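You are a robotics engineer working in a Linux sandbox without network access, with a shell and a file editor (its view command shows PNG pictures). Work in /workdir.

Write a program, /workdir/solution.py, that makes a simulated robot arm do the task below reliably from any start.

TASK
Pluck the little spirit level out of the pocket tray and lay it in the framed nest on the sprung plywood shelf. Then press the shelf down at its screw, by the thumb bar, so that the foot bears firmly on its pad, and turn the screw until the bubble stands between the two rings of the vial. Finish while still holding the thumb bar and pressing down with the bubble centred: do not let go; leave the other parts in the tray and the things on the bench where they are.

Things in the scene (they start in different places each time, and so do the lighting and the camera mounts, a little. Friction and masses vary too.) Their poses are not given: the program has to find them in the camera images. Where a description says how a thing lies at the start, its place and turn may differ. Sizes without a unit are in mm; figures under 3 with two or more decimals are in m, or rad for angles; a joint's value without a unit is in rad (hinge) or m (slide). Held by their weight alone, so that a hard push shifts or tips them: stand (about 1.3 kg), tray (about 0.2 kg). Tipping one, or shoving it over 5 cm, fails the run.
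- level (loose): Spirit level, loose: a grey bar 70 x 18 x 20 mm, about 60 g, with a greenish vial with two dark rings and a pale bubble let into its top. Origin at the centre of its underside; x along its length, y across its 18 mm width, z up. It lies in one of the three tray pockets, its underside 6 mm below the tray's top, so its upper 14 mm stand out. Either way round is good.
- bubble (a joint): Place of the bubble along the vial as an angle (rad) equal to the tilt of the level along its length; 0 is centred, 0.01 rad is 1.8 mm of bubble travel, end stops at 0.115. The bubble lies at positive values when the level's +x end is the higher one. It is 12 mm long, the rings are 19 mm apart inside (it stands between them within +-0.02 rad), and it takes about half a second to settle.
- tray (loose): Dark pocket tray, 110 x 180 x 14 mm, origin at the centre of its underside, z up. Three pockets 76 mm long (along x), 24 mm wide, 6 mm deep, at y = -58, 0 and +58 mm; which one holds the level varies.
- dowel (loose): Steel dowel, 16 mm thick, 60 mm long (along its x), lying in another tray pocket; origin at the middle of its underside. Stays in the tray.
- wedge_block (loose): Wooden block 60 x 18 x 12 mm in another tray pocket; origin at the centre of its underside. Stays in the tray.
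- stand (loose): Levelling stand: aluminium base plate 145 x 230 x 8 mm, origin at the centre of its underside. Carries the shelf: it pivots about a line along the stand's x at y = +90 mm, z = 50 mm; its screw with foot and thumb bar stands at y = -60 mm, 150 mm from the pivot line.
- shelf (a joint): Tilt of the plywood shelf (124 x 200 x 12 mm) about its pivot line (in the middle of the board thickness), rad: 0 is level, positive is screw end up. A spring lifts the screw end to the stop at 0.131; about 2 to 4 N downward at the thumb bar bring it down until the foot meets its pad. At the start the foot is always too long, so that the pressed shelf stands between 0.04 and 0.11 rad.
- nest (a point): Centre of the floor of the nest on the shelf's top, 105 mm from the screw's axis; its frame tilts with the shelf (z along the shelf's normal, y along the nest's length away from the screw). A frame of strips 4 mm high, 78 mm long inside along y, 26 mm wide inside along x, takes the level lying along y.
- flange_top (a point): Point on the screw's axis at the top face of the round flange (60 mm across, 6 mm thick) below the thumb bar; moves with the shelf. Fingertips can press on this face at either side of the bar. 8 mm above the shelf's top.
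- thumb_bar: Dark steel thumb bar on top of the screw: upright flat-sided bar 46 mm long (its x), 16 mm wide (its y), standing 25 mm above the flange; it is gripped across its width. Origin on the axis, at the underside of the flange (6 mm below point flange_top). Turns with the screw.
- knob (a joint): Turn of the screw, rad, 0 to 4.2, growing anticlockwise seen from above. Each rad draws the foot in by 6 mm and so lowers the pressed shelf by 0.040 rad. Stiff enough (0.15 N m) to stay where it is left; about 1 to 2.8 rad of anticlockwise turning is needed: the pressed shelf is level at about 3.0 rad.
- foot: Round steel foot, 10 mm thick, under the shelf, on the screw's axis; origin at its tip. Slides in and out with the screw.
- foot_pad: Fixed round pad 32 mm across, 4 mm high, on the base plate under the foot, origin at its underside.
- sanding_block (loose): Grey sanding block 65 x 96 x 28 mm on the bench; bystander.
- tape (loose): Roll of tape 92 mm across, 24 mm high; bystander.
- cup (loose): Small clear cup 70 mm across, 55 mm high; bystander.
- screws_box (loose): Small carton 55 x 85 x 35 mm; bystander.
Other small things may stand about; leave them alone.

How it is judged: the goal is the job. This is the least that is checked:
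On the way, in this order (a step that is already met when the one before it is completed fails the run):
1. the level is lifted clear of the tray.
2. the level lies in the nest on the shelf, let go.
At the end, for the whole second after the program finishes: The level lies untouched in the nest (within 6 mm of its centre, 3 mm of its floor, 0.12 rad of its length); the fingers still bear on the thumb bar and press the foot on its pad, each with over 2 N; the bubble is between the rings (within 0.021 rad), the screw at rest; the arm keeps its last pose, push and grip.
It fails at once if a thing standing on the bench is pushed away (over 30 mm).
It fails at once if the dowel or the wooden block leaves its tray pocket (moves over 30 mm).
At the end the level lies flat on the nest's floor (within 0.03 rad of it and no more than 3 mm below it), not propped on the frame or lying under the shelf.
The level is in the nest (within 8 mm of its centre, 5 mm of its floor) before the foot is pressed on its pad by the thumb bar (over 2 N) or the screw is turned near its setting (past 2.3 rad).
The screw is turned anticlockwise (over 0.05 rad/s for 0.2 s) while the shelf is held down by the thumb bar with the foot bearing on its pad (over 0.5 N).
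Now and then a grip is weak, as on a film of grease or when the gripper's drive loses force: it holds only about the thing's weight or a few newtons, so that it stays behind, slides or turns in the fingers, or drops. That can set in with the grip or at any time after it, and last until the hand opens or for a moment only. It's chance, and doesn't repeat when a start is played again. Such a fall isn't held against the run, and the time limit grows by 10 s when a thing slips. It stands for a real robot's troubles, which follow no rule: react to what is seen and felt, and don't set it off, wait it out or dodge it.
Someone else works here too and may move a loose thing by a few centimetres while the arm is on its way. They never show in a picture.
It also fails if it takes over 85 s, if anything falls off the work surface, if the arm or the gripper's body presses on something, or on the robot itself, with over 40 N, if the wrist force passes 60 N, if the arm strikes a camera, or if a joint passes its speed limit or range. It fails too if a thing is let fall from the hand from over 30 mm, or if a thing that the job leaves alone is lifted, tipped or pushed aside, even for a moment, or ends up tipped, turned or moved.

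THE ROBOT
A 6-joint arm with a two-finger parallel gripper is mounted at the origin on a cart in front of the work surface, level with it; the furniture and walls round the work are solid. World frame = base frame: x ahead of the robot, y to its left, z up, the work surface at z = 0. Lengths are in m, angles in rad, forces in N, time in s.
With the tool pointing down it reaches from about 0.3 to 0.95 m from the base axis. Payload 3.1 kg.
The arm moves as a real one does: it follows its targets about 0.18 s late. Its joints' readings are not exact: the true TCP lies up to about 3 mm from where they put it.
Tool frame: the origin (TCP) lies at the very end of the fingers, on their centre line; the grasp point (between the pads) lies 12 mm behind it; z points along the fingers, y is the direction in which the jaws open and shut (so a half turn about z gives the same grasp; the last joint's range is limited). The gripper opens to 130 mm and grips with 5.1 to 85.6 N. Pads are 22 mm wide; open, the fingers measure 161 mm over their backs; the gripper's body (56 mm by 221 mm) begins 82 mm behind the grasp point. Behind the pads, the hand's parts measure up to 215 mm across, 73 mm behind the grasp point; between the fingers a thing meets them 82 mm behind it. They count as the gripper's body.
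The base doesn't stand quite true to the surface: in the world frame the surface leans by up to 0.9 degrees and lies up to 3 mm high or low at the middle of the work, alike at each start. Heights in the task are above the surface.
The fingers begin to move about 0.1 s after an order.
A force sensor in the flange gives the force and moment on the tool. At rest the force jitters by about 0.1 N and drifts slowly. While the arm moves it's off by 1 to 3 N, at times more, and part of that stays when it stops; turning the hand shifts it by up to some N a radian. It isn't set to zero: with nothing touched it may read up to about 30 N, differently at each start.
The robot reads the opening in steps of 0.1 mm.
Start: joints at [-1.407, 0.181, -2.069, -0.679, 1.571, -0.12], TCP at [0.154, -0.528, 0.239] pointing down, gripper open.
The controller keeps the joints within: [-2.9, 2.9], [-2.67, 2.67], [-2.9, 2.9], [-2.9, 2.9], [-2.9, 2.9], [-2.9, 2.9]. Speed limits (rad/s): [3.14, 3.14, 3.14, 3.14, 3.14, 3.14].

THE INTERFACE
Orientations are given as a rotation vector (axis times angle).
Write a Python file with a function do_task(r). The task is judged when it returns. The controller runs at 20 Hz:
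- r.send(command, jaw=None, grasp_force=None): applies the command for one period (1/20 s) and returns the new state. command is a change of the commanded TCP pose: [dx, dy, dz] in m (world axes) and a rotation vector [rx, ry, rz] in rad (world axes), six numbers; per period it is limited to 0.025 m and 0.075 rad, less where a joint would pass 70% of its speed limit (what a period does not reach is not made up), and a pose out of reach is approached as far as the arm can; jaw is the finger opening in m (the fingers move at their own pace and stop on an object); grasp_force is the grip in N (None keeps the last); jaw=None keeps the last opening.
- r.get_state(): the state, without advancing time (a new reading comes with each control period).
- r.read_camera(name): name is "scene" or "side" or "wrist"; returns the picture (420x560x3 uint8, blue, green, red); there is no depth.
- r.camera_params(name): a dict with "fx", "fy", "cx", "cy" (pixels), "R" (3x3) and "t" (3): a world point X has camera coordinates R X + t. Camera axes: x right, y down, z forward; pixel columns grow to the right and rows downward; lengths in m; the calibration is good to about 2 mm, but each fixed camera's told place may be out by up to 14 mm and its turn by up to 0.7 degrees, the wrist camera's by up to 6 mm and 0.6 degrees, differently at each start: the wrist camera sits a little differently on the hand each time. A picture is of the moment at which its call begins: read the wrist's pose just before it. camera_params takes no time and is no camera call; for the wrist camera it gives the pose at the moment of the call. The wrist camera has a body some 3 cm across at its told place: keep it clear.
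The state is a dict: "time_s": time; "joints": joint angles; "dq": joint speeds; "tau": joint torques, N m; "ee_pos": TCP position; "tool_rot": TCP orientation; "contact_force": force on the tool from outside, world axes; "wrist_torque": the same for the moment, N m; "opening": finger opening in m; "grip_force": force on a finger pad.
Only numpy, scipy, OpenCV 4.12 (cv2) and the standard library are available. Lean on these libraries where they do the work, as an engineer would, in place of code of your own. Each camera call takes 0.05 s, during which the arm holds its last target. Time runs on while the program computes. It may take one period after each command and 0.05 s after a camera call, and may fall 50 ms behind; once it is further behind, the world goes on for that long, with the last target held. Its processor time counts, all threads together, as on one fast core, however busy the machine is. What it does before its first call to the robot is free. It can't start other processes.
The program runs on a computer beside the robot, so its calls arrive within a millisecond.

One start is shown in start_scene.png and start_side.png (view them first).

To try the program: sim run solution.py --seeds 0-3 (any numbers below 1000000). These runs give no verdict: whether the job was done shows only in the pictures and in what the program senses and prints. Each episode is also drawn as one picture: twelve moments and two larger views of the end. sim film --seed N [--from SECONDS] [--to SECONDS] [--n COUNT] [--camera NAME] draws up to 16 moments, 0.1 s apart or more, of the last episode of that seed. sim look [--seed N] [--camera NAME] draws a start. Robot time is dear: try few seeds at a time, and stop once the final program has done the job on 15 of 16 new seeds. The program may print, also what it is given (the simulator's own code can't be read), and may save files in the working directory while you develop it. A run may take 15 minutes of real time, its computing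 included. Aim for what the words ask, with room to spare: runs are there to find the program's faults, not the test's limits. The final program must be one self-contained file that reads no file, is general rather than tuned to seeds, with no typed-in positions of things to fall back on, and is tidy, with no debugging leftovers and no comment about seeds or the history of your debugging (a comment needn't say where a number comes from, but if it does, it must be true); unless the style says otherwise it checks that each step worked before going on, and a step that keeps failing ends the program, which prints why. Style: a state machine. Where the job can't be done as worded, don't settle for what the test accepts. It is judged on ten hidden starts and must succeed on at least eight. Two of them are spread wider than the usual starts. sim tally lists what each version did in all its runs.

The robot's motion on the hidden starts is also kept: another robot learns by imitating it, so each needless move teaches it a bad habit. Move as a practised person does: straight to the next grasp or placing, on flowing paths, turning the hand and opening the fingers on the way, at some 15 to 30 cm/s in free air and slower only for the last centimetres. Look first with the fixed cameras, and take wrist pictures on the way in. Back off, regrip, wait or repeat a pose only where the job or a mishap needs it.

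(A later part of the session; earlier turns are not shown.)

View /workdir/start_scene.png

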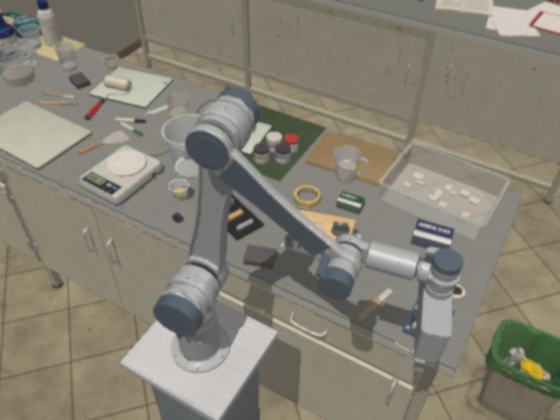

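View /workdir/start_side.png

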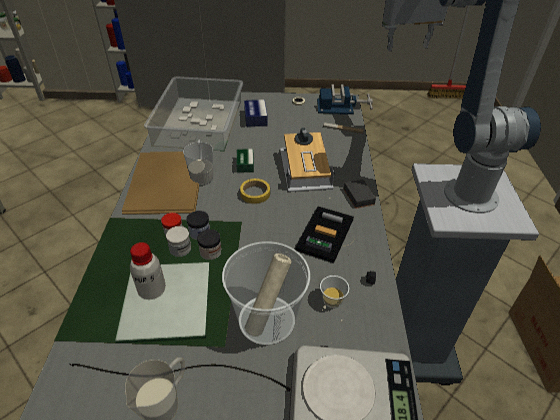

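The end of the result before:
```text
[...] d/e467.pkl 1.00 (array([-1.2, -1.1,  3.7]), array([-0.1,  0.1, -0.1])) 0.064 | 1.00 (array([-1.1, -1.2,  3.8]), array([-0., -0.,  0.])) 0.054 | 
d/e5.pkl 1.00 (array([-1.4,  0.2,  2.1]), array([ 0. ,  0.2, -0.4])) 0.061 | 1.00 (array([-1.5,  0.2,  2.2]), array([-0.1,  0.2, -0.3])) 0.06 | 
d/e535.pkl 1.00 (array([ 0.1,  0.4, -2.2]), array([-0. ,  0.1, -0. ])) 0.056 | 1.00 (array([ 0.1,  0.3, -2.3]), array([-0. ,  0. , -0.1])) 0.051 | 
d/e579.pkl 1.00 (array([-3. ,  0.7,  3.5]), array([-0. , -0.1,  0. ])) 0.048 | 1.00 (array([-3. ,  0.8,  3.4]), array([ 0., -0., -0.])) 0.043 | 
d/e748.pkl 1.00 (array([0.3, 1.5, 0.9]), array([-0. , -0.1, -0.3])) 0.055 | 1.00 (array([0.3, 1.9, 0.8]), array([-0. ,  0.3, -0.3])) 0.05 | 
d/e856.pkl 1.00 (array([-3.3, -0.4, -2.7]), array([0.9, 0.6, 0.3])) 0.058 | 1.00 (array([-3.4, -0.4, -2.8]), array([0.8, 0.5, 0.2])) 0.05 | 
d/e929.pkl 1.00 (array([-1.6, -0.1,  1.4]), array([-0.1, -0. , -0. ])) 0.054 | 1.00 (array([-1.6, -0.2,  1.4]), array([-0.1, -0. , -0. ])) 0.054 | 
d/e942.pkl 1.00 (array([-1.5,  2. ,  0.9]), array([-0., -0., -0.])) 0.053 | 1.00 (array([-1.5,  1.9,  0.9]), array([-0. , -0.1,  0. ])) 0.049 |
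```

```bash
cd /workdir && awk 'length>100' solution.py | wc -l; wc -l solution.py; sim run solution.py --seeds 1004
```

```bash
cd /workdir && sed -n 1,560p solution.py
```

```bash
cd /workdir && sed -n 561,1200p solution.py
```

```text
0
1145 solution.py
seed 1004: ran (17.96 s, 0.06 s of it while the program computed)
  peaks (forces smoothed over 0.04 s; joint_speed as a share of its limit): {'wrist_N': 18.08, 'joint_speed': 0.36}; upsets: ['stand was moved 32 mm at 2.4 s']
  printed:
     0.00 s  survey
     0.00 s  reach_for_level
     4.86 s  grasp_level
     5.11 s  carry_level
     8.36 s  release_level
     8.56 s  reach_for_bar
     8.71 s  the level lies +0.4, -0.8 mm from the nest's centre
    11.61 s  grasp_bar
    11.81 s  press_shelf
    13.16 s  turn_screw
    16.61 s  done: bubble seen at -0.003 rad, pressing with 14 N
seed 1004 drawn, picture: /workdir/pics/film_30_1004.png
1 run
```

```text
"""Lay the spirit level in the nest, then press the shelf down and level it by its screw.

The job is a state machine (class Job).  Things are found by matching a plan view of a picture
against their shape, and then measured by fitting their edges.  The side camera gives the first,
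rough places; the wrist camera, calibrated on the fingertips, refines them while the arm moves.
"""
import itertools
from collections import Counter, deque

import cv2
import numpy as np
from scipy.interpolate import BSpline
from scipy.optimize import least_squares
from scipy.spatial.transform import Rotation

cv2.setNumThreads(1)

PERIOD = 0.05
LAST_JOINT_LIMIT = 2.8          # rad, kept a little inside the controller's
WORK_CENTRE, WORK_RADIUS = (0.55, 0.0), (0.30, 0.54)    # the part of the bench that is searched

# The shelf's frame has its origin on the pivot line and y pointing away from the screw.
PIVOT_HEIGHT = 0.050
SHELF_STOP = 0.131
SCREW_ARM = 0.150
NEST = (0.0, -0.045, 0.006)
FLANGE_TOP = (0.0, -SCREW_ARM, 0.014)
BAR_HEIGHT, BAR_WIDTH = 0.025, 0.016
TILT_PER_TURN = 0.040
FIRST_KNOB = 1.2                # middle of the range in which the screw starts
LEVEL_KNOB = 3.0                # turn of the screw at which the pressed shelf is about level
TRAY_HEIGHT, POCKET_DEPTH, POCKET_PITCH = 0.014, 0.006, 0.058
LEVEL_LENGTH, LEVEL_WIDTH, LEVEL_HEIGHT = 0.070, 0.018, 0.020
RING_PLACE = 0.0102             # from the middle of the vial to the middle of a ring
BUBBLE_TRAVEL = 0.18            # m per rad

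SAFE_HEIGHT = 0.14              # fingertips this high pass over the stand and its thumb bar
PAD_WIDTH = 0.022
BAR_JAW = 0.029
LEVEL_GRIP, BAR_GRIP = 25.0, 35.0
PRESS_FORCE = 14.0
BUBBLE_TOLERANCE = 0.009
TIME_LIMIT = 80.0
MAX_VISITS = 8                  # a step begun more often than this keeps failing


class Failure(Exception):
    """A step of the job cannot be done."""


# ------------------------------------------------------------------------------------ geometry

def frame(xyz=(0, 0, 0), turn=(0, 0, 0)):
    """Homogeneous transform from a translation and a rotation vector."""
    T = np.eye(4)
    T[:3, :3] = cv2.Rodrigues(np.array(turn, float))[0]
    T[:3, 3] = xyz
    return T


FLIP = frame(turn=(np.pi, 0, 0))    # between an upright frame and the tool pointing down on it
inv = np.linalg.inv
norm = np.linalg.norm


def apply(T, points):
    return np.asarray(points) @ T[:3, :3].T + T[:3, 3]


def turn_of(T):
    return Rotation.from_matrix(T[:3, :3]).as_rotvec()


def yaw_of(T):
    return np.arctan2(T[1, 0], T[0, 0])


def nearest(angle, to, period=2 * np.pi):
    """The angle, shifted by whole periods to lie nearest to another."""
    return angle + period * np.round((to - angle) / period)


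def hand_frame(pose):
    """Tool frame of a pose (x, y, z, lean about x, lean about y, yaw); the yaw is not wrapped."""
    return frame(pose[:3], (pose[3], pose[4], 0)) @ frame(turn=(0, 0, pose[5])) @ FLIP


def hand_pose(T, yaw_near):
    """Inverse of hand_frame, with the yaw taken nearest to the given one."""
    up = -T[:3, 2]
    axis = np.array([-up[1], up[0], 0.0])
    lean = axis * np.arctan2(norm(axis), up[2]) / max(norm(axis), 1e-9)
    return np.r_[T[:3, 3], lean[:2], nearest(yaw_of(frame(turn=-lean) @ T), yaw_near)]


def backed_off(pose, distance):
    """The pose, drawn back along the fingers."""
    return pose - np.r_[hand_frame(pose)[:3, 2] * distance, 0, 0, 0]


# ---------------------------------------------------------------------------------- perception

def woodiness(image):
    return cv2.subtract(image[..., 2], image[..., 0]).astype(np.float32)


def greenness(image):
    return cv2.subtract(image[..., 1], np.maximum(image[..., 0], image[..., 2])).astype(np.float32)


def brightness(image):
    return cv2.cvtColor(image, cv2.COLOR_BGR2GRAY).astype(np.float32)


def darkness(image):
    """High where the picture is colourless and far darker than is usual in it."""
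    grey = brightness(image)
    smooth = cv2.split(cv2.blur(image, (3, 3)))
    colour = np.maximum.reduce(smooth) - np.minimum.reduce(smooth)
    value = grey + 2.5 * cv2.subtract(colour, 5).astype(np.float32)
    return np.clip(100 - 110 * value / np.percentile(grey[100:300:4, ::4], 65), 0, None)


def pale_lines(image):
    return cv2.morphologyEx(brightness(image), cv2.MORPH_TOPHAT, np.ones((5, 5)))


def sample(channel, pixels):
    pixels = pixels.astype(np.float32)
    return cv2.remap(channel, pixels[..., 0], pixels[..., 1], cv2.INTER_LINEAR)


class View:
    """A picture, the pose of its camera, and a mask of the pixels that show the scene."""

    def __init__(self, image, params, camera):
        self.image = image
        self.camera = camera
        self.to_camera = inv(camera)
        self.focal = np.array([params["fx"], params["fy"]])
        self.centre = np.array([params["cx"], params["cy"]])
        self.clear = np.ones(image.shape[:2], np.float32)

    def project(self, points):
        local = apply(self.to_camera, points)
        return local[..., :2] / np.maximum(local[..., 2:], 0.01) * self.focal + self.centre

    def hide(self, points):
        """Mask what lies behind the convex hull of the points."""
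        hull = cv2.convexHull(self.project(points).astype(np.int32))
        cv2.fillConvexPoly(self.clear, hull, 0.0)

    def shows(self, points):
        return sample(self.clear, self.project(points)[None])[0] > 0.99

    def plan(self, channel, plane, half_size, cell):
        """A channel resampled on the xy plane of a frame, on a grid centred on its origin."""
        nx, ny = (np.array(half_size) / cell).astype(int)
        grid = np.array([[cell, 0, -nx * cell], [0, cell, -ny * cell], [0, 0, 0], [0, 0, 1]])
        K = np.array([[self.focal[0], 0, self.centre[0]], [0, self.focal[1], self.centre[1]],
                      [0, 0, 1]])
        return cv2.warpPerspective(channel, K @ (self.to_camera @ plane)[:3] @ grid,
                                   (2 * nx + 1, 2 * ny + 1),
                                   flags=cv2.INTER_LINEAR | cv2.WARP_INVERSE_MAP)


def edge(a, b, count, depth=0.0, solid=1):
    """Rows (point, direction, depth, solid) along an edge whose marked side is on its left.

    Depth is the height of the wall below the edge; solid is 1 if the wall belongs to the marked
    side and -1 if to the other.  Where the wall is in view, its foot is the outline.
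    """
    a, b = np.array(a, float), np.array(b, float)
    rest = np.r_[(b - a) / norm(b - a), depth, solid]
    return np.array([np.r_[a + (b - a) * s, rest] for s in np.linspace(0.12, 0.88, count)])


def ring_of_edges(corners, count, depth=0.0, solid=1):
    return np.vstack([edge(a, b, count, depth, solid)
                      for a, b in zip(corners, np.roll(corners, -1, axis=0))])


def rectangle(half_x, y_from, y_to, z):
    return np.array([(-half_x, y_from, z), (half_x, y_from, z),
                     (half_x, y_to, z), (-half_x, y_to, z)])


def circle(centre, radius, count):
    angles = np.arange(count) * 2 * np.pi / count
    return centre + radius * np.c_[np.cos(angles), np.sin(angles), np.zeros(count)]


def find_edges(channel, view, points, directions, reach):
    """For each point: the steepest fall of the channel across its edge, within reach pixels."""
    pixels = view.project(points)
    along = view.project(points + 1e-4 * directions) - pixels
    normals = np.c_[-along[:, 1], along[:, 0]] / norm(along, axis=1, keepdims=True)
    steps = np.arange(-reach - 1, reach + 1.1, 0.5)
    rays = pixels[:, None] + normals[:, None] * steps[:, None]
    profiles = sample(channel, rays)
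    falls = profiles[:, :-4] - profiles[:, 4:]
    best = falls[:, 1:-1].argmax(axis=1) + 1
    before, peak, after = (falls[np.arange(len(best)), best + k] for k in (-1, 0, 1))
    fraction = np.clip(0.5 * (before - after) / (before - 2 * peak + after - 1e-6), -1, 1)
    found = pixels + normals * (steps[best + 2] + 0.5 * fraction)[:, None]
    return found, normals, peak, sample(view.clear, rays).min(axis=1) > 0.99


def fit_edges(view, channel, edges, pose, sigmas, reaches, contrast):
    """Refine a pose, free by sigmas in its own frame, so that the edges lie on the picture's.

    Returns the pose, the share of the edge points in view, and the share of those that fit.
    """
    channel = cv2.GaussianBlur(channel, (0, 0), 0.8)
    sigmas = np.array(sigmas, float)
    points, directions = edges[:, :3].copy(), edges[:, 3:6]
    outward = np.cross(directions, (0, 0, 1)) * edges[:, 7:]
    eye = (inv(pose) @ view.camera)[:3, 3]
    points[:, 2] -= edges[:, 6] * (((eye - points) * outward).sum(axis=1) > 0)

    def moved(x):
        return pose @ frame(x[:3] * sigmas[:3], x[3:] * sigmas[3:])

    def misses(x):
        pixels = view.project(apply(moved(x), points[use]))
        return ((pixels - found[use]) * normals[use]).sum(axis=1)

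    x = np.zeros(6)
    for reach in reaches:
        T = moved(x)
        found, normals, peak, shown = find_edges(channel, view, apply(T, points),
                                                 directions @ T[:3, :3].T, reach)
        use = shown & (peak > contrast)
        if use.sum() < 8:
            return pose, shown.mean(), 0.0
        x = least_squares(lambda x: np.r_[misses(x), 0.5 * x], x, loss="soft_l1",
                          f_scale=reach / 6, max_nfev=5, ftol=1e-2).x
    return moved(x), shown.mean(), (abs(misses(x)) < 1.5).sum() / shown.sum()


class Shape:
    """How a thing looks: a channel that marks it, its edges, and its plan.

    The plan is marked within the outline, unmarked in the holes and in a rim around it, and
    ignored in the blanks.
    """

    def __init__(self, channel, contrast, edges, outline, rim, cell, holes=(), blanks=()):
        self.channel, self.contrast, self.edges, self.cell = channel, contrast, edges, cell
        self.middle = frame(outline.mean(axis=0))
        self.half = int((norm(outline[0] - outline.mean(axis=0)) + rim) / cell) + 1
        fine = np.zeros((8 * self.half + 4,) * 2, np.float32)

        def drawn(polygon):
            corners = (polygon - outline.mean(axis=0))[:, :2] * 4 / cell + 4 * self.half + 1.5
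            return np.round(corners).astype(np.int32)

        cv2.fillPoly(fine, [drawn(polygon) for polygon in (outline, *holes)], 1.0)
        around = cv2.dilate(fine, np.ones((2 * int(4 * rim / cell) + 1,) * 2)) - fine
        for blank in blanks:
            cv2.fillConvexPoly(fine, drawn(blank), 0.0)
        template = fine / fine.sum() - around / around.sum()
        self.template = 8 * cv2.resize(template, None, fx=0.25, fy=0.25,
                                       interpolation=cv2.INTER_AREA)

    def search(self, view, guess, radius, turns):
        """Best match of the plan near a guess, shifted in its xy plane and turned about its z."""
        marked = np.clip(self.channel(view.image) / (1.5 * self.contrast) - 1, -1, 1) * view.clear
        plane = guess @ self.middle
        plan = view.plan(marked, plane, np.add(radius, (self.half * self.cell,) * 2), self.cell)
        best = (-np.inf, guess)
        for turn in turns:
            spin = cv2.getRotationMatrix2D((self.half, self.half), -np.degrees(turn), 1)
            template = cv2.warpAffine(self.template, spin, self.template.shape)
            scores = cv2.matchTemplate(plan, template, cv2.TM_CCORR)
            _, score, _, place = cv2.minMaxLoc(scores)
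            if score > best[0]:
                shift = (place - (np.array(scores.shape[::-1]) - 1) / 2) * self.cell
                best = (score, plane @ frame((*shift, 0), (0, 0, turn)) @ inv(self.middle))
        return best

    def fit(self, view, guess, sigmas, reaches=(6, 3), shown=0.3, fitting=0.7):
        """The pose measured from a close guess, or None if the thing is not seen there."""
        if view.shows(apply(guess, self.edges[:, :3])).mean() < shown:
            return None
        pose, in_view, fits = fit_edges(view, self.channel(view.image), self.edges, guess, sigmas,
                                        reaches, self.contrast * 0.6)
        return pose if in_view >= shown and fits >= fitting else None


# Outlines as they show in the pictures: the board, the nest's frame outside and in, the flange.
BOARD = rectangle(0.0614, -0.1825, 0.0158, 0.006)
FLANGE = circle(FLANGE_TOP, 0.0294, 28)
SHELF = Shape(woodiness, 25, np.vstack([
    ring_of_edges(BOARD, 12, 0.012),
    ring_of_edges(rectangle(0.0177, -0.0887, -0.0013, 0.010)[::-1], 7, 0.004, -1),
    ring_of_edges(rectangle(0.0132, -0.0842, -0.0058, 0.010), 5, 0.004, -1),
    ring_of_edges(FLANGE[::-1], 1, 0.006, -1)]), BOARD, rim=0.025, cell=0.005, holes=[FLANGE])

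POCKET_FLOOR = frame((0, 0, TRAY_HEIGHT - POCKET_DEPTH))
TRAY_TOP = rectangle(0.055, -0.090, 0.090, TRAY_HEIGHT)
TRAY = Shape(darkness, 30, ring_of_edges(TRAY_TOP, 10, TRAY_HEIGHT), TRAY_TOP,
             rim=0.012, cell=0.005, blanks=[rectangle(0.036, y - 0.016, y + 0.016, 0)
                                            for y in (-POCKET_PITCH, 0, POCKET_PITCH)])

LEVEL_BODY = np.vstack([rectangle(0.037, -0.010, 0.010, z) for z in (0, LEVEL_HEIGHT)])
VIAL = rectangle(0.028, -0.0055, 0.0055, 0.016)
LEVEL = Shape(greenness, 19, np.vstack([
    edge(VIAL[0], VIAL[1], 9), edge(VIAL[2], VIAL[3], 9),
    *(edge((x, -y, LEVEL_HEIGHT), (x, y, LEVEL_HEIGHT), 3)      # the ends and the rings
      for x, y in ((0.0279, 0.002), (-0.0279, -0.002), (0.0112, -0.002), (-0.0112, 0.002)))]),
    VIAL, rim=0.008, cell=0.002)

# The rim of the large clear beaker, which is tall enough to meet the gripper's body.
BEAKER_RADIUS, BEAKER_HEIGHT = 0.090, 0.175
BEAKER = Shape(pale_lines, 15, None, circle((0, 0, BEAKER_HEIGHT), BEAKER_RADIUS, 48), rim=0.005,
               cell=0.002, holes=[circle((0, 0, BEAKER_HEIGHT), BEAKER_RADIUS - 0.004, 48)])

# Outline of a finger as the wrist camera sees it: tool frame, y counted from the pad's face.
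FINGER = np.array([(0.0099, 0.0053, 0.0), (0.0099, 0.0103, 0.0),
                   (0.0097, 0.0103, -0.0290), (0.0109, 0.0164, -0.0498)])


def calibrate_wrist(pictures, params, told_mount, opening):
    """The wrist camera's pose in the tool frame, from pictures taken on the move, or None.

    The fingers' outlines are the edges that stay put, with a plain face on their inner side.
    They are then fitted to where the pictures differ from the colour of that face.
    """
    view = View(pictures[0], params, told_mount)
    edges = []
    for side in (-1, 1):
        corners = ((FINGER + (0, opening / 2, 0)) * (1, side, 1))[::side]
        edges += [edge(a, b, 7) for a, b in zip(corners, corners[1:])]
    edges = np.vstack(edges)
    lasting = sum(np.minimum(brightness(cv2.morphologyEx(picture, cv2.MORPH_GRADIENT,
                                                         np.ones((3, 3)))), 25)
                  for picture in pictures)
    _, inward, _, _ = find_edges(lasting, view, edges[:, :3], edges[:, 3:6], 1)
    shifts = np.mgrid[-9:9.1:0.6, -9:9.1:0.6, -8:8.1:2].reshape(3, -1).T / 1000
    pixels = view.project(edges[None, :, :3] + shifts[:, None])
    best = (sample(lasting, pixels) - sample(lasting, pixels + 3.5 * inward)).sum(axis=1).argmax()

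    unlike = np.zeros_like(lasting)
    faces = np.round(pixels[best] + 3.5 * inward).astype(int)
    for face, half in zip(np.split(faces, 2), np.array_split(np.arange(unlike.shape[1]), 2)):
        columns = slice(half[0], half[-1] + 1)
        for picture in pictures:
            colour = np.median(picture[face[:, 1], face[:, 0]], axis=0)
            unlike[:, columns] += brightness(cv2.absdiff(picture[:, columns], (*colour, 0)))
    pose, _, fits = fit_edges(view, unlike / len(pictures), edges, frame(shifts[best]),
                              (0.005, 0.005, 0.005, 0.003, 0.003, 0.007), (3, 2), 4)
    return inv(pose) @ told_mount if fits > 0.85 else None


BAR_ANGLES = np.arange(180) * np.pi / 180


def bar_evidence(view, shelf):
    """For each of BAR_ANGLES, how much the top of the thumb bar outshines its rounded edges."""
    top = shelf @ frame(FLANGE_TOP) @ frame((0, 0, BAR_HEIGHT - 0.001))
    along = np.r_[-0.019:-0.0089:0.002, 0.009:0.0191:0.002]
    across = np.array([-0.0075, -0.0045, 0.0045, 0.0075])
    flat = (along[:, None] + 1j * across).ravel() * np.exp(1j * BAR_ANGLES)[:, None]
    pixels = view.project(apply(top, np.dstack([flat.real, flat.imag, np.zeros(flat.shape)])))
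    shade = np.log(sample(brightness(view.image), pixels) + 5).reshape(len(BAR_ANGLES), -1, 4)
    shown = sample(view.clear, pixels).reshape(shade.shape).min(axis=2, keepdims=True) > 0.99
    return (shown * np.clip(shade[..., 1:3] - shade[..., ::3], -0.15, 0.15)).mean(axis=(1, 2))


def match_shelf(view, guess, radius):
    """Best match of the shelf near a guess, with the stand kept upright on the bench."""
    _, found = SHELF.search(view, guess, radius, np.arange(-0.48, 0.5, 0.06))
    upright = guess @ frame(turn=(SHELF_STOP, 0, 0))
    moved = inv(upright) @ found
    return upright @ frame((*moved[:2, 3], 0), (0, 0, yaw_of(moved))) @ inv(upright) @ guess


def covers(top, pose):
    """Whether a pose lies over a rectangle."""
    return (top[0, :2] < pose[:2, 3]).all() and (pose[:2, 3] < top[2, :2]).all()


def lies_in_nest(on_shelf):
    """Whether a level, by its pose in the shelf's frame, is clear of the nest's strips."""
    x, y = on_shelf[:2, 3] - NEST[:2]
    askew = abs(nearest(yaw_of(on_shelf) - np.pi / 2, 0, np.pi))
    return abs(x) + askew * LEVEL_LENGTH / 2 < 0.0043 and -0.0035 < y < 0.0046


def read_bubble(view, level):
    """The bubble's angle, positive towards the level's +x end, or None if it is not in view."""
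    cell = 0.0003
    plan = view.plan(view.image, level @ frame((0, 0, LEVEL_HEIGHT - 0.001)), (0.034, 0.014), cell)
    x = (np.arange(plan.shape[1]) - plan.shape[1] // 2) * cell
    green = cv2.morphologyEx(np.uint8(greenness(plan) > 16), cv2.MORPH_OPEN, np.ones((5, 5)))
    if not green.any():
        return None
    vial = cv2.fillConvexPoly(np.zeros_like(green), cv2.convexHull(cv2.findNonZero(green)), 1)
    vial = cv2.erode(vial, np.ones((7, 1))) > 0
    width = vial.sum(axis=0)
    usual = np.median(plan[..., 1][green > 0])
    glow = np.where(width > 0, (plan[..., 1] * vial).sum(axis=0) / np.maximum(width, 1) / usual, 1)
    middles = x[abs(x) < 0.008]
    rings = np.array([np.interp(middles + side * RING_PLACE, x, glow) for side in (-1, 1)])
    best = rings.sum(axis=0).argmin()
    if rings[:, best].max() > 0.8 or width[abs(x - middles[best]) < 0.012].min() * cell < 0.005:
        return None
    pale = vial & (plan[..., 2] > 0.8 * plan[..., 1]) & (plan[..., 1] > 0.6 * usual)
    bubble = x[(pale.sum(axis=0) * cell > 0.0015) & (abs(x - middles[best]) < 0.02)]
    if not 0.005 < len(bubble) * cell < 0.016:
        return None
    return (np.mean(np.percentile(bubble, (10, 90))) - middles[best]) / BUBBLE_TRAVEL


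# -------------------------------------------------------------------------------------- motion

class Arm:
    """Follows reference poses, takes pictures, and keeps the force sensor's zero."""

    SPEED, TURN_RATE = 0.26, 1.0
    TOUCH_SPEED, TOUCH_STRETCH = 0.03, 0.010
    ACCELERATION, BRAKING, CORNERING = 0.7, 0.45, 0.9
    LAGS = np.arange(0.085, 0.5, 0.01)      # the arm's impulse response: a delay and two lags
    LAG_WEIGHTS = (LAGS - 0.083) * np.exp(-(LAGS - 0.083) / 0.057)

    def __init__(self, robot):
        self.robot = robot
        self.state = robot.get_state()
        self.reference = hand_pose(self.tool, self.state["joints"][0] - self.state["joints"][5])
        self.command = self.reference.copy()
        self.trim = np.zeros(6)
        self.history = deque([np.r_[self.time, self.reference]], maxlen=12)
        self.force_zero = self.state["contact_force"]
        self.jaw = self.grasp_force = None
        self.mount = None                   # the wrist camera's true pose in the tool frame

    @property
    def time(self):
        return self.state["time_s"]

    @property
    def opening(self):
        return self.state["opening"]

    @property
    def tool(self):
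        return frame(self.state["ee_pos"], self.state["tool_rot"])

    @property
    def pose(self):
        return hand_pose(self.tool, self.reference[5])

    @property
    def force(self):
        return self.state["contact_force"] - self.force_zero

    @property
    def push(self):
        """Force with which the fingers press along their length."""
        return -self.force @ self.tool[:3, 2]

    def middle_yaw(self, place):
        """The hand's yaw at which the last joint would stand at zero above a place."""
        here = self.state["ee_pos"]
        return (self.state["joints"][0] + np.arctan2(place[1], place[0])
                - np.arctan2(here[1], here[0]))

    def step(self, reference=None, free=False):
        """One control period.  In free air, the standing error of the servo is trimmed out."""
        if reference is not None:
            self.reference = np.array(reference)
        if free:
            past = np.array(self.history)
            sent = past[np.maximum(np.searchsorted(past[:, 0], self.time - self.LAGS) - 1, 0), 1:]
            expected = np.average(sent, axis=0, weights=self.LAG_WEIGHTS)
            self.trim += 0.06 * np.clip(expected - self.pose, -0.003, 0.003)
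        change = self.reference + self.trim - self.command
        change /= max(1.0, norm(change[:3]) / 0.0248, norm(change[3:]) / 0.074)
        turn = turn_of(hand_frame(self.command + change) @ inv(hand_frame(self.command)))
        self.command = self.command + change
        self.history.append(np.r_[self.time, self.command - self.trim])
        self.state = self.robot.send(np.r_[change[:3], turn], jaw=self.jaw,
                                     grasp_force=self.grasp_force)

    def wait(self, seconds, until=lambda: False):
        end = self.time + seconds
        while self.time < end - 1e-6:
            self.step()
            if until():
                return True
        return False

    def close_on(self, width, force):
        """Close the fingers; true if they hold something of this width firmly."""
        self.jaw, self.grasp_force = 0.0, force
        firm = self.wait(0.55, lambda: self.state["grip_force"] > 0.7 * force
                         and self.opening < width + 0.0035)
        return firm and self.opening > width - 0.003

    def open_to(self, jaw):
        """Open the fingers, and return once they are about half way there."""
        enough = self.opening + 0.45 * (jaw - self.opening)
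        self.jaw = jaw
        self.wait(0.8, lambda: self.opening > enough)

    def picture(self, name):
        """A picture, the camera's parameters, and its told pose; the state is of that moment."""
        self.state = self.robot.get_state()
        params = self.robot.camera_params(name)
        to_camera = np.eye(4)
        to_camera[:3, :3], to_camera[:3, 3] = params["R"], params["t"]
        return self.robot.read_camera(name), params, inv(to_camera)

    def wrist_view(self):
        """A wrist picture with the fingers, their slides and the gripper's body masked."""
        image, params, _ = self.picture("wrist")
        tool, half = self.tool, self.opening / 2
        view = View(image, params, tool @ self.mount)
        for side in (-1, 1):
            tip, knee, root, slide = (
                rectangle(x, side * half, side * (half + thick), z) for x, thick, z in
                ((0.012, 0.012, 0.001), (0.012, 0.012, -0.028), (0.013, 0.03, -0.075),
                 (0.021, 0.08, -0.085)))
            for block in ((tip, knee), (knee, root), (slide, slide - (0, 0, 0.035))):
                view.hide(apply(tool, np.vstack(block)))
        view.hide(apply(tool, rectangle(0.036, -0.11, 0.11, -0.12)))
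        return view

    def glide(self, route, watch=lambda: None, ready=lambda: True, touch=None, hover=0.045):
        """Follow a spline through the control poses that route() gives, which may drift.

        watch() may take a picture every third period, and ends the move by returning a word.
        The last stretch (hover) is entered only when ready().  With touch given, the very end
        is slow, and a push of that many newtons there ends the move.
        Returns watch's word, "arrived", "touched", "blocked" or "unsure".
        """
        start = self.reference.copy()
        controls = np.array([start, *route()])
        knots = np.r_[0, 0, np.linspace(0, 1, len(controls) - 1), 1, 1]
        grid = np.linspace(0, 1, 160)
        basis = BSpline.design_matrix(grid, knots, 2).toarray()
        self.force_zero = self.state["contact_force"]
        progress = speed = waited = 0.0
        for tick in itertools.count():
            dt = PERIOD * (1.0 if tick % 3 == 1 else 1.5)   # a picture's period is shared out
            drift = np.array([start, *route()]) - controls
            swerve = 0.35 * basis[np.searchsorted(grid, progress)] @ drift
            controls += 0.35 * drift / max(1.0, norm(swerve[:3]) / 0.006, norm(swerve[3:]) / 0.03)
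            path = basis @ controls
            arc, limits = self.speed_limits(path)
            if touch is not None:
                limits[arc[1:] > arc[-1] - self.TOUCH_STRETCH] = self.TOUCH_SPEED
            here = np.interp(progress, grid, arc)
            left, ahead = arc[-1] - here, arc[1:] > here
            if left < hover - 0.005:        # committed, unless the goal runs away
                settled = left < 0.03 or norm(drift[-1, :3]) < 0.008
            else:
                settled = ready() and norm(drift[-1, :3]) < 0.008 and abs(drift[-1, 5]) < 0.1
            room = max(left - (0.0 if settled else hover), 0.0)
```

```text
            allowed = np.r_[limits[ahead] ** 2 + 2 * self.BRAKING * (arc[1:][ahead] - here),
                            2 * self.BRAKING * room].min() ** 0.5
            speed = min(self.SPEED, speed + self.ACCELERATION * dt, allowed)
            progress = np.interp(here + min(speed * dt, room), arc, grid)
            self.step([np.interp(progress, grid, column) for column in path.T], free=True)

            gap = norm(self.pose[:3] - path[-1, :3])
            near = touch is not None and gap < self.TOUCH_STRETCH + 0.002
            if (near and self.push > touch) or (tick > 4 and norm(self.force) > 16):
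                self.step(self.pose)
                return "touched" if near else "blocked"
            if not near:
                self.force_zero = self.force_zero + 0.25 * self.force
            waited = waited + dt if room < 1e-4 else 0.0
            if waited and settled and (gap < 0.0015 or waited > 0.4):
                return "arrived"
            if waited > 1.2 and not (ready() and waited < 3.0):
                return "unsure"
            if tick % 3 == 2:
                word = watch()
                self.state = self.robot.get_state()
                if word is not None:
                    return word

    def speed_limits(self, path):
        """Length along a path (turning counts too), and the speed that each piece allows."""
        moves = np.diff(path, axis=0)
        turns = norm(moves[:, 3:], axis=1) + 1e-9
        lengths = np.hypot(norm(moves[:, :3], axis=1), 0.7 * turns * self.SPEED / self.TURN_RATE)
        bends = norm(np.diff(moves[:, :3] / lengths[:, None], axis=0), axis=1) / lengths[1:]
        return (np.r_[0, np.cumsum(lengths)],
                np.minimum(np.sqrt(self.CORNERING / (np.r_[bends, 0] + 1e-6)),
                           self.TURN_RATE * lengths / turns))


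class Grip:
    """A way to hold the level: across its width or its ends, leaning about the jaws' axis."""

    def __init__(self, by_ends, lean):
        self.turn = -np.pi / 2 if by_ends else 0.0
        self.width = LEVEL_LENGTH if by_ends else LEVEL_WIDTH
        self.jaw = self.width + (0.018 if by_ends else 0.022)
        self.tool = (frame((0, 0, 0.0095 + 0.009 * abs(np.sin(lean))), (0, 0, self.turn))
                     @ frame(turn=(0, lean, 0)) @ FLIP)         # in the level's frame
        slices = [rectangle(x, side * self.jaw / 2, side * (self.jaw / 2 + thick), z)
                  for side in (-1, 1) for x, thick, z in
                  ((0.011, 0.011, 0), (0.011, 0.011, -0.03), (0.012, 0.02, -0.06))]
        slices += [rectangle(x, -0.111, 0.111, z) for x, z in
                   ((0.021, -0.085), (0.029, -0.095), (0.033, -0.125), (0.033, -0.16))]
        slices += [rectangle(0.017, -0.028, 0.006, -0.16) + (0.077, 0, 0)]      # the camera
        self.hull = np.vstack([np.linspace(a, b, 12) for corners in slices
                               for a, b in zip(corners, np.roll(corners, 1, axis=0))])


GRIPS = [Grip(False, 0.0), Grip(False, -0.3), Grip(True, 0.0), Grip(True, 0.3), Grip(True, 0.5),
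         Grip(False, 0.3), Grip(True, -0.3)]        # in order of preference


# ------------------------------------------------------------------------------------- the job

class Job:
    """Each state is a method that does one step, checks it, and returns the next state."""

    def __init__(self, robot):
        self.arm = Arm(robot)
        self.shelf = self.tray = self.level = None      # world poses; the shelf's is at its stop
        self.in_hand = self.on_shelf = None             # the level's pose in those frames
        self.beaker = self.level_yaw = self.first_look = None
        self.tray_match = 0.0
        self.in_pocket, self.level_spotted = True, False
        self.grip, self.blocked_grips = GRIPS[0], Counter()
        self.seen = {"shelf": -np.inf, "level": -np.inf}
        self.finger_pictures = []
        self.bar_votes = 0.01 * np.cos(2 * (BAR_ANGLES - FIRST_KNOB))
        self.knob = self.tilt = None                    # the screw and shelf as the hand leads them
        self.reversed_grip = False

    def run(self):
        state, visits = self.survey, Counter()
        while state is not None:
            name = state.__name__
            visits[name] += 1
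            if visits[name] > MAX_VISITS:
                raise Failure(f"step {name} keeps failing")
            if self.arm.time > TIME_LIMIT:
                raise Failure(f"out of time at step {name}")
            self.say(name)
            state = state()

    def say(self, text):
        print(f"{self.arm.time:5.2f} s  {text}")

    def report_grip(self, text):
        self.say(f"{text}: {self.arm.state['grip_force']:.0f} N at {self.arm.opening:.3f} m")

    # ---- keeping track of things

    def fresh(self, name):
        return self.arm.time - self.seen[name] < 0.7

    def learn_mount(self):
        image, params, told = self.arm.picture("wrist")
        self.finger_pictures.append(image)
        if len(self.finger_pictures) >= 9:
            self.arm.mount = calibrate_wrist(self.finger_pictures[-7:], params,
                                             inv(self.arm.tool) @ told, self.arm.opening)
        if self.arm.mount is None and len(self.finger_pictures) > 20:
            raise Failure("the fingers cannot be made out in the wrist picture")

    def track_shelf(self, view, radius=0.07):
        shelf = SHELF.fit(view, self.shelf, (0.01, 0.01, 0.002, 0.002, 0.002, 0.05))
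        if shelf is None and view.shows(apply(self.shelf, BOARD)).any():
            shelf = SHELF.fit(view, match_shelf(view, self.shelf, radius),
                              (0.01, 0.01, 0.004, 0.004, 0.004, 0.05), (10, 5, 3))
        if shelf is not None:
            self.shelf, self.seen["shelf"] = shelf, self.arm.time
            self.bar_votes += bar_evidence(view, shelf)

    def track_tray(self, view):
        sigmas = (0.01, 0.01, 0.004, 0.002, 0.002, 0.05)
        tray = TRAY.fit(view, self.tray, sigmas, shown=0.45)
        if tray is None and view.shows(apply(self.tray, TRAY_TOP)).any():
            _, guess = TRAY.search(view, self.tray, 0.08, np.arange(-1.5, 1.6, 0.1))
            tray = TRAY.fit(view, guess, sigmas, (10, 5, 3), shown=0.45)
        if tray is not None:
            self.tray = tray
        return tray is not None

    def track_level_in_tray(self, view):
        """The tray's outline gives the level's height, and the vial its place and turn."""
        in_tray = inv(self.tray) @ self.level
        guess = self.level
        if self.track_tray(view):
            self.level = self.tray @ in_tray
            _, guess = LEVEL.search(view, self.tray @ POCKET_FLOOR, (0.008, 0.066),
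                                    (-0.06, 0, 0.06))
        level = LEVEL.fit(view, guess, (0.005, 0.005, 0.0003, 1e-4, 1e-4, 0.05), (5, 3), shown=0.6)
        if level is not None:
            self.level, self.seen["level"] = level, self.arm.time

    def at_rest(self, level):
        """A roughly measured level, set down on what lies below it: shelf, tray or bench."""
        on_shelf, on_tray = inv(self.shelf) @ level, inv(self.tray) @ level
        if covers(BOARD, on_shelf):
            off = abs(on_shelf[:2, 3] - NEST[:2])
            on_frame = (off < (0.03, 0.08)).all() and not lies_in_nest(on_shelf)
            body, local, height = self.shelf, on_shelf, NEST[2] + 0.002 * on_frame
        elif covers(TRAY_TOP, on_tray):
            off = abs(np.array([on_tray[0, 3], nearest(on_tray[1, 3], 0, POCKET_PITCH)]))
            in_pocket = off.max() < 0.005 and abs(nearest(yaw_of(on_tray), 0, np.pi)) < 0.12
            body, local, height = self.tray, on_tray, TRAY_HEIGHT - POCKET_DEPTH * in_pocket
        else:
            body, local, height = self.tray, on_tray, 0.0
        if local[2, 3] > height + 0.011:        # it lies on top of something else
            height = local[2, 3]
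        return body @ frame((*local[:2, 3], height), (0, 0, yaw_of(local)))

    def track_loose_level(self, view, radius):
        """Find the level, vial up, wherever it has come to lie."""
        last = self.level[:3, 3]
        if norm(last[:2] - self.tray[:2, 3]) < 0.15:
            self.track_tray(view)
        planes = [self.level] if self.fresh("level") else [
            body @ frame((*apply(inv(body), last)[:2], 0.005)) for body in (self.tray, self.shelf)]
        matches = [LEVEL.search(view, plane, radius, np.arange(-1.5, 1.6, 0.12))
                   for plane in planes]
        for _, level in sorted(matches, key=lambda match: -match[0]):
            for height_sigma, reaches in ((0.02, (6, 4, 2)), (0.0003, (5, 3)), (0.0003, (3,))):
                level = LEVEL.fit(view, level if height_sigma > 0.01 else self.at_rest(level),
                                  (0.01, 0.01, height_sigma, 1e-4, 0.003, 0.1), reaches, shown=0.7)
                if level is None:
                    break
            else:
                self.level, self.seen["level"] = level, self.arm.time
                return True
        return False

    def track_in_hand(self, view):
        """Note any slide or turn of the level in the fingers since the first look at it."""
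        tool, sliding = self.arm.tool, (0.0003, 0.0003, 0.02, 1e-4, 0.3, 0.01)
        if self.first_look is None:
            level = LEVEL.fit(view, tool @ self.in_hand, (0.002, 0.002, 2e-4, 1e-4, 1e-3, 0.01),
                              fitting=0.5)
            if level is not None:
                self.in_hand = inv(tool) @ level
                level = LEVEL.fit(view, level, sliding, (4, 2), fitting=0.5)
            if level is not None:
                self.first_look = (self.in_hand, inv(tool) @ level)
            return
        grasped, looked = self.first_look
        level = LEVEL.fit(view, tool @ grasped, sliding, (8, 4, 2), fitting=0.6)
        if level is not None:
            slide = inv(tool @ looked) @ level
            slipped = slide[2, 3] < -0.0012 or abs(turn_of(slide)[1]) > 0.04
            if slipped and self.in_hand is grasped:
                self.say("the level has shifted in the fingers")
            self.in_hand = grasped @ slide if slipped else grasped

    def spot_level(self, view):
        """Rough poses of the tray and the level from a fixed camera, and how well they match."""
        matches = []
        for turns in np.arange(-1.5, 1.6, 0.13).reshape(6, -1):
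            tray_match, tray = TRAY.search(view, frame((*WORK_CENTRE, 0)), WORK_RADIUS, turns)
            level_match, level = LEVEL.search(view, tray @ POCKET_FLOOR, (0.012, 0.075),
                                              (-0.1, 0, 0.1))
            matches.append((tray_match + level_match, level_match > 0.2, tray, level))
        match, spotted, tray, level = max(matches, key=lambda match: match[0])
        if match > self.tray_match or (spotted and not self.level_spotted):
            self.tray_match, self.level_spotted, self.tray = match, spotted, tray
            # A level that does not show is taken to lie in the pocket nearest to the camera.
            pocket = frame((0, np.copysign(POCKET_PITCH, (inv(tray) @ view.camera)[1, 3]), 0))
            self.level = level if spotted else tray @ POCKET_FLOOR @ pocket

    # ---- choosing a grip

    def level_grasp(self, grip):
        """The hand's pose for a grip, with the level taken the way round that suits the wrist."""
        middle = self.arm.middle_yaw(self.level[:3, 3])
        yaw = yaw_of(self.level)
        self.level_yaw = nearest(yaw, self.level_yaw, np.pi)
        if abs(self.level_yaw + grip.turn - middle) > LAST_JOINT_LIMIT - 0.2:
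            self.level_yaw = nearest(yaw, middle - grip.turn, np.pi)
        self.level = self.level @ frame(turn=(0, 0, np.pi * round((self.level_yaw - yaw) / np.pi)))
        return hand_pose(self.level @ grip.tool, self.level_yaw + grip.turn)

    def beaker_gap(self, points):
        if self.beaker is None:
            return np.inf
        low = points[points[:, 2] < BEAKER_HEIGHT + 0.015]
        return norm(low[:, :2] - self.beaker, axis=1).min(initial=np.inf) - BEAKER_RADIUS

    def spare_room(self, grip):
        """How far a grip keeps the hand from the beaker, stand and tray, beyond their margins."""
        points = apply(self.level @ grip.tool, grip.hull)
        x, y, z = apply(inv(self.shelf), points).T
        board = np.max([abs(x) - 0.073, y - 0.025, -0.205 - y, z - BOARD[0, 2]], axis=0)
        knob = np.maximum(np.hypot(x, y + SCREW_ARM) - 0.03, z - FLANGE_TOP[2] - BAR_HEIGHT)
        tray = (abs(apply(inv(self.tray), points)) - TRAY_TOP[2]).max(axis=1)
        return min(self.beaker_gap(points) - 0.028, board.min() - 0.003, knob.min() - 0.003,
                   tray.min() - 0.001)

    def choose_grip(self):
        """Take the first grip that has room and has not been blocked, or else the best."""
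        self.level_grasp(GRIPS[0])
        self.grip = max(GRIPS, key=lambda grip: min(self.spare_room(grip), 0.0)
                        - 0.01 * self.blocked_grips[grip])

    # ---- states: the level

    def survey(self):
        """Rough places from the side camera."""
        view = View(*self.arm.picture("side"))
        bench = frame((*WORK_CENTRE, 0))
        raised = frame((0, 0, PIVOT_HEIGHT + SHELF_STOP * SCREW_ARM / 2))
        _, flat = SHELF.search(view, bench @ raised, WORK_RADIUS, np.arange(0, 2 * np.pi, 0.2))
        fits = []
        for way in (0, np.pi):
            guess = flat @ SHELF.middle @ frame(turn=(0, 0, way)) @ inv(SHELF.middle) @ inv(raised)
            guess = guess @ frame((0, 0, PIVOT_HEIGHT), (-SHELF_STOP, 0, 0))
            guess = match_shelf(view, guess, 0.05)
            fits.append(fit_edges(view, woodiness(view.image), SHELF.edges, guess,
                                  (0.01, 0.01, 1e-4, 1e-4, 1e-4, 0.1), (4, 3), 15))
        self.shelf, _, shelf_fits = max(fits, key=lambda fit: fit[2])
        self.spot_level(view)
        if shelf_fits < 0.4 or self.tray is None:
            self.say("the stand or the tray is not to be seen")
            return self.survey
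        beaker_match, beaker = BEAKER.search(view, bench, WORK_RADIUS, (0,))
        self.beaker = beaker[:2, 3] if beaker_match > 0.125 else None
        return self.reach_for_level

    def reach_for_level(self):
        """Bring the open fingers round the level, tracking it on the way in."""
        arm = self.arm
        start = arm.reference.copy()
        first = arm.mount is None
        self.level_yaw = (arm.middle_yaw(self.level[:3, 3]) - 0.2 if first
                          else start[5] - self.grip.turn)
        self.choose_grip()
        second_look = first and not self.level_spotted

        def route():
            grasp = self.level_grasp(self.grip)
            if not first:
                travel = norm(grasp[:2] - start[:2]) + 0.04 * norm(grasp[3:] - start[3:])
                height = max(start[2], grasp[2] + 0.05, min(grasp[2] + 3 * travel, SAFE_HEIGHT))
                return [np.r_[start[:2], height, start[3:]], backed_off(grasp, height - grasp[2]),
                        grasp, grasp]
            above = backed_off(grasp, 0.17)
            swing = 0.45 * start + 0.55 * above     # the arm swings about its base
            swing[:2] *= 0.47 * (norm(start[:2]) + norm(above[:2])) / norm(swing[:2])
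            swing[2], swing[3:] = start[2], 0.25 * start[3:] + 0.75 * grasp[3:]
            return [swing, above, grasp, grasp]

        def watch():
            nonlocal second_look
            if arm.mount is None:
                self.learn_mount()
                return
            if second_look:         # by now the arm has swung out of the scene camera's way
                second_look = False
                self.spot_level(View(*arm.picture("scene")))
            elif self.in_pocket:
                view = arm.wrist_view()
                if view.shows(apply(self.shelf, FLANGE)).all():
                    self.track_shelf(view)
                self.track_level_in_tray(view)
            else:
                self.track_loose_level(arm.wrist_view(), 0.04)
            self.level_grasp(self.grip)
            if arm.pose[2] > self.level[2, 3] + 0.09 and self.spare_room(self.grip) < (
                    -0.012 if self.in_pocket else -0.002):
                self.choose_grip()
            arm.jaw = self.grip.jaw

        word = arm.glide(route, watch, lambda: self.fresh("level"), touch=4,
                         hover=0.095 if first else 0.045)
        miss = inv(self.level @ self.grip.tool) @ arm.tool
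        if word == "touched":
            arm.step(backed_off(arm.pose, 0.001))
        if word in ("arrived", "touched") and norm(miss[:2, 3]) < 0.007 and miss[2, 3] > -0.004:
            return self.grasp_level
        self.say(f"did not get to the level ({word})")
        self.blocked_grips[self.grip] += word in ("touched", "blocked")
        return self.look_for_level

    def look_for_level(self):
        """Rise until the wrist camera sees the level, near where it was last known to be."""
        arm = self.arm
        arm.jaw = self.grip.jaw
        self.in_pocket, self.seen["level"] = False, -np.inf
        last = self.level[:3, 3]
        for height, shift in ((0.16, 0), (0.26, 0), (0.26, 0.15), (0.26, -0.15)):
            start = arm.reference.copy()
            ahead = np.array([np.cos(start[5]), np.sin(start[5])])
            post = np.r_[last[:2] + (shift - 0.02) * ahead, max(height, start[2]), 0, 0, start[5]]
            rise = np.r_[start[:2], max(SAFE_HEIGHT, start[2]), start[3:]]

            def watch():
                return "found" if self.track_loose_level(arm.wrist_view(), 0.12) else None

            if arm.glide(lambda: [rise, post], watch) == "found" or watch():
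                return self.reach_for_level
        raise Failure("the level is nowhere to be seen with its vial up")

    def grasp_level(self):
        arm = self.arm
        if not arm.close_on(self.grip.width, LEVEL_GRIP):
            self.report_grip("no firm hold")
            weak = abs(arm.opening - self.grip.width) < 0.002
            arm.open_to(self.grip.jaw)
            return self.grasp_level if weak else self.look_for_level
        self.in_hand = inv(self.grip.tool)      # the pads centre the level and square it up
        self.in_hand[[0, 2], 3] = (inv(arm.tool) @ self.level)[[0, 2], 3]
        self.first_look = None
        return self.carry_level

    def carry_level(self):
        """Lift the level and lower it into the nest, watching both it and the shelf."""
        arm = self.arm
        start = arm.reference.copy()
        yaw = nearest(yaw_of(self.shelf) - np.pi / 2 - self.grip.turn,
                      arm.middle_yaw(self.shelf[:3, 3]))
        way_round = -np.pi / 2 if self.grip.turn == 0 else np.pi / 2
        near_beaker = self.beaker_gap(apply(arm.tool, self.grip.hull)) < 0.06

        def route():
            nest = self.shelf @ frame(NEST, (0, 0, way_round))
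            place, above = (hand_pose(nest @ frame((0, 0, z)) @ inv(self.in_hand), yaw)
                            for z in (-0.0005, 0.06))
            height = max(above[2] + (0.04 if near_beaker else -0.02), start[2] + 0.03)
            return [np.r_[start[:2], height, start[3:]], above, place, place]

        def watch():
            view = arm.wrist_view()
            if arm.opening < self.grip.width - 0.003:
                return "lost"
            self.track_in_hand(view)
            self.level = arm.tool @ self.in_hand
            view.hide(apply(self.level, LEVEL_BODY))
            self.track_shelf(view)

        word = arm.glide(route, watch, lambda: self.fresh("shelf"), touch=3.0)
        if word in ("arrived", "touched"):
            return self.release_level
        self.say(f"did not get the level to the nest ({word})")
        return {"lost": self.look_for_level, "unsure": self.look_for_stand,
                "blocked": self.carry_level}[word]

    def look_for_stand(self):
        """Rise until the wrist camera sees the shelf, then go on carrying."""
        arm = self.arm
        start = arm.reference.copy()
        post = np.r_[apply(self.shelf, NEST)[:2], 0.27, 0, 0, start[5]]

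        def watch():
            self.track_shelf(arm.wrist_view(), 0.15)
            return "found" if self.fresh("shelf") else None

        if arm.glide(lambda: [backed_off(start, 0.05), post], watch) != "found":
            raise Failure("the stand is not where it was, nor near there")
        return self.carry_level

    def release_level(self):
        arm = self.arm
        arm.wait(0.05)
        self.level = arm.tool @ self.in_hand
        arm.open_to(self.grip.width + BAR_JAW - LEVEL_WIDTH)
        self.on_shelf = inv(self.shelf) @ self.level
        return self.reach_for_bar

    # ---- states: the screw

    def shelf_at(self, tilt):
        return self.shelf @ frame(turn=(SHELF_STOP - tilt, 0, 0))

    def bar_pose(self, yaw_near):
        """The hand on the flange.  Unless reversed, its camera sees the vial near the setting."""
        angle = self.knob - (0 if self.reversed_grip else np.pi)
        flange = self.shelf_at(self.tilt) @ frame(FLANGE_TOP, (0, 0, angle))
        return hand_pose(flange @ FLIP, yaw_near)

    def felt_tilt(self):
        """The shelf's tilt as the height of the fingertips tells it."""
        return SHELF_STOP + ((inv(self.shelf) @ self.arm.tool)[2, 3] - FLANGE_TOP[2]) / SCREW_ARM

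    def reach_for_bar(self):
        """Cross to the thumb bar, checking on the way up that the level lies in the nest."""
        arm = self.arm
        start = arm.reference.copy()
        checked = self.knob is not None
        knob_near = self.knob if checked else FIRST_KNOB
        if checked:     # the screw may have been turned since the votes were cast
            self.bar_votes = 0.3 * np.cos(2 * (BAR_ANGLES - knob_near))
        self.tilt = SHELF_STOP - 0.008
        middle = arm.middle_yaw(apply(self.shelf, FLANGE_TOP))
        final_yaw = nearest(yaw_of(self.shelf) + LEVEL_KNOB - np.pi, middle)

        def route():
            self.knob = nearest(BAR_ANGLES[self.bar_votes.argmax()], knob_near, np.pi)
            yaw = final_yaw - (LEVEL_KNOB - self.knob)
            self.reversed_grip = middle - yaw > LAST_JOINT_LIMIT - 0.1 * self.reversed_grip
            grasp = self.bar_pose(yaw + np.pi * self.reversed_grip)
            return [backed_off(start, 0.05), backed_off(grasp, 0.065), grasp, grasp]

        def watch():
            nonlocal checked
            view = arm.wrist_view()
            if (inv(self.shelf @ frame(FLANGE_TOP)) @ arm.tool)[2, 3] > 0.012:
                self.track_shelf(view)
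            if (inv(self.shelf @ frame(NEST)) @ arm.tool)[2, 3] > LEVEL_HEIGHT + 0.008:
                arm.jaw = BAR_JAW
            if not checked:
                checked = True
                guess = frame((*self.on_shelf[:2, 3], NEST[2]), (0, 0, yaw_of(self.on_shelf)))
                level = LEVEL.fit(view, self.shelf @ guess, (0.003, 0.003, 2e-4, 1e-4, 1e-3, 0.05),
                                  (7, 3), fitting=0.55)
                if level is not None:
                    self.level, self.on_shelf = level, inv(self.shelf) @ level
                    x, y = 1000 * (self.on_shelf[:2, 3] - NEST[:2])
                    self.say(f"the level lies {x:+.1f}, {y:+.1f} mm from the nest's centre")
                if level is None or not lies_in_nest(self.on_shelf):
                    return "astray"

        word = arm.glide(route, watch, lambda: self.fresh("shelf"), touch=7)
        if word == "astray":
            self.say("the level does not lie in the nest")
            self.knob = None
            return self.look_for_level
        if word in ("arrived", "touched"):
            return self.grasp_bar
        self.say(f"did not get to the thumb bar ({word})")
        return self.reach_for_bar

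    def grasp_bar(self):
        arm = self.arm
        if arm.close_on(BAR_WIDTH, BAR_GRIP):
            return self.press_shelf
        self.report_grip("no firm hold")
        weak = abs(arm.opening - BAR_WIDTH) < 0.0035
        arm.open_to(BAR_JAW)
        return self.grasp_bar if weak else self.reach_for_bar

    def lead(self, lowering, turning=0.0):
        """One period of leading the bar down (m) and round (rad), yielding to side forces."""
        arm = self.arm
        self.knob += turning
        self.tilt -= lowering / SCREW_ARM + turning * TILT_PER_TURN
        side = arm.force - arm.tool[:3, 2] * (arm.force @ arm.tool[:3, 2])
        self.shelf = frame(side * max(1 - 10.0 / max(norm(side), 1e-6), 0) * 8e-6) @ self.shelf
        arm.step(self.bar_pose(arm.reference[5]))

    def bear_down(self, turning=0.0):
        self.lead(np.clip(PRESS_FORCE - self.arm.push, -20, 15) * 9e-6, turning)

    def press_shelf(self):
        """Lower the shelf against its spring until the foot is felt on its pad."""
        arm = self.arm
        expected = (LEVEL_KNOB - self.knob) * TILT_PER_TURN
        while arm.push < 7.5:
            if self.tilt < -0.045:
                raise Failure("the foot does not meet its pad")
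            self.lead(PERIOD * np.clip((self.tilt - expected - 0.01) * 0.4, 0.005, 0.014))
        for _ in range(4):
            self.bear_down()
        return self.turn_screw

    def see_bubble(self):
        """The bubble's angle, positive when the screw end is high, or None if out of view."""
        along = frame((*self.on_shelf[:2, 3], NEST[2]),
                      (0, 0, nearest(yaw_of(self.on_shelf), -np.pi / 2, np.pi)))
        view = self.arm.wrist_view()
        return read_bubble(view, self.shelf_at(self.felt_tilt()) @ along)

    def turn_screw(self):
        """Turn towards the nominal setting, and on the bubble's word once it is in view."""
        arm = self.arm
        goal = self.knob + 1.0 if self.reversed_grip else LEVEL_KNOB - 0.05
        rate, peeks, setting, moved, deadline = 0.0, 0, None, arm.time, arm.time + 14
        closest = arm.opening
        knobs = deque([self.knob], maxlen=7)        # the bubble shows the oldest of these
        for tick in itertools.count():
            left = goal - self.knob
            wanted = np.sign(left) * min(1.3 * abs(left) ** 0.5, 10 * abs(left)) * (arm.push > 6)
            wanted = np.clip(wanted, -0.25, 0.9)
            rate += np.clip(wanted - rate, -0.3, 0.15)
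            self.bear_down(rate * PERIOD)
            knobs.append(self.knob)
            closest = min(closest, arm.opening)
            if arm.state["grip_force"] < 0.4 * BAR_GRIP or arm.opening > closest + 0.002:
                return self.renew_grip
            if arm.state["joints"][5] < -LAST_JOINT_LIMIT + 0.15 or (
                    self.reversed_grip and goal - self.knob < 0.05):
                return self.change_grip
            if arm.time > deadline:
                raise Failure("the bubble does not come to rest between the rings")
            if abs(rate) > 0.04 or abs(arm.push - PRESS_FORCE) > 3.5:
                moved = arm.time
            if tick % 3 or self.reversed_grip or self.knob < LEVEL_KNOB - 0.5:
                continue
            bubble, still = self.see_bubble(), arm.time - moved > 0.4
            if bubble is not None:
                setting = knobs[0] + bubble / TILT_PER_TURN
            elif setting is None:           # not seen yet: the gripper's body may still hide it
                if still and self.felt_tilt() > 0.015:
                    goal += self.felt_tilt() / TILT_PER_TURN
                elif still and peeks < 2:
                    goal, peeks = goal + 0.1, peeks + 1
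                elif still and peeks == 2:
                    goal, peeks = goal - 0.2, peeks + 1
                elif still:
                    raise Failure("the screw is at its nominal setting, but the bubble is not seen")
                continue
            error = (setting - self.knob) * TILT_PER_TURN
            if still and abs(error) < BUBBLE_TOLERANCE:
                self.say(f"done: bubble {'reckoned' if bubble is None else 'seen'} at "
                         f"{error:+.3f} rad, pressing with {arm.push:.0f} N")
                return None
            if still:
                goal = setting
            elif rate > 0.1:                # do not turn back before the bubble has settled
                goal = max(setting, self.knob + 0.1 * rate)

    def renew_grip(self):
        """The bar turns in the fingers: open them, ease off, and line up with it again."""
        arm = self.arm
        self.report_grip("weak grip")
        arm.jaw = max(BAR_JAW, arm.opening + 0.004)
        ahead = arm.reference[5] - arm.pose[5] + max(arm.opening - BAR_WIDTH, 0) / PAD_WIDTH
        for _ in range(8):
            self.lead(-0.0002 + ahead / 8 * TILT_PER_TURN * SCREW_ARM, -ahead / 8)
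        return self.grasp_bar

    def change_grip(self):
        """The wrist cannot turn the rest of the way with this grip: let go and take another."""
        self.arm.wait(0.2)
        self.arm.open_to(BAR_JAW)
        return self.reach_for_bar


def do_task(r):
    try:
        Job(r).run()
    except Failure as reason:
        print(f"Stopped: {reason}")
```

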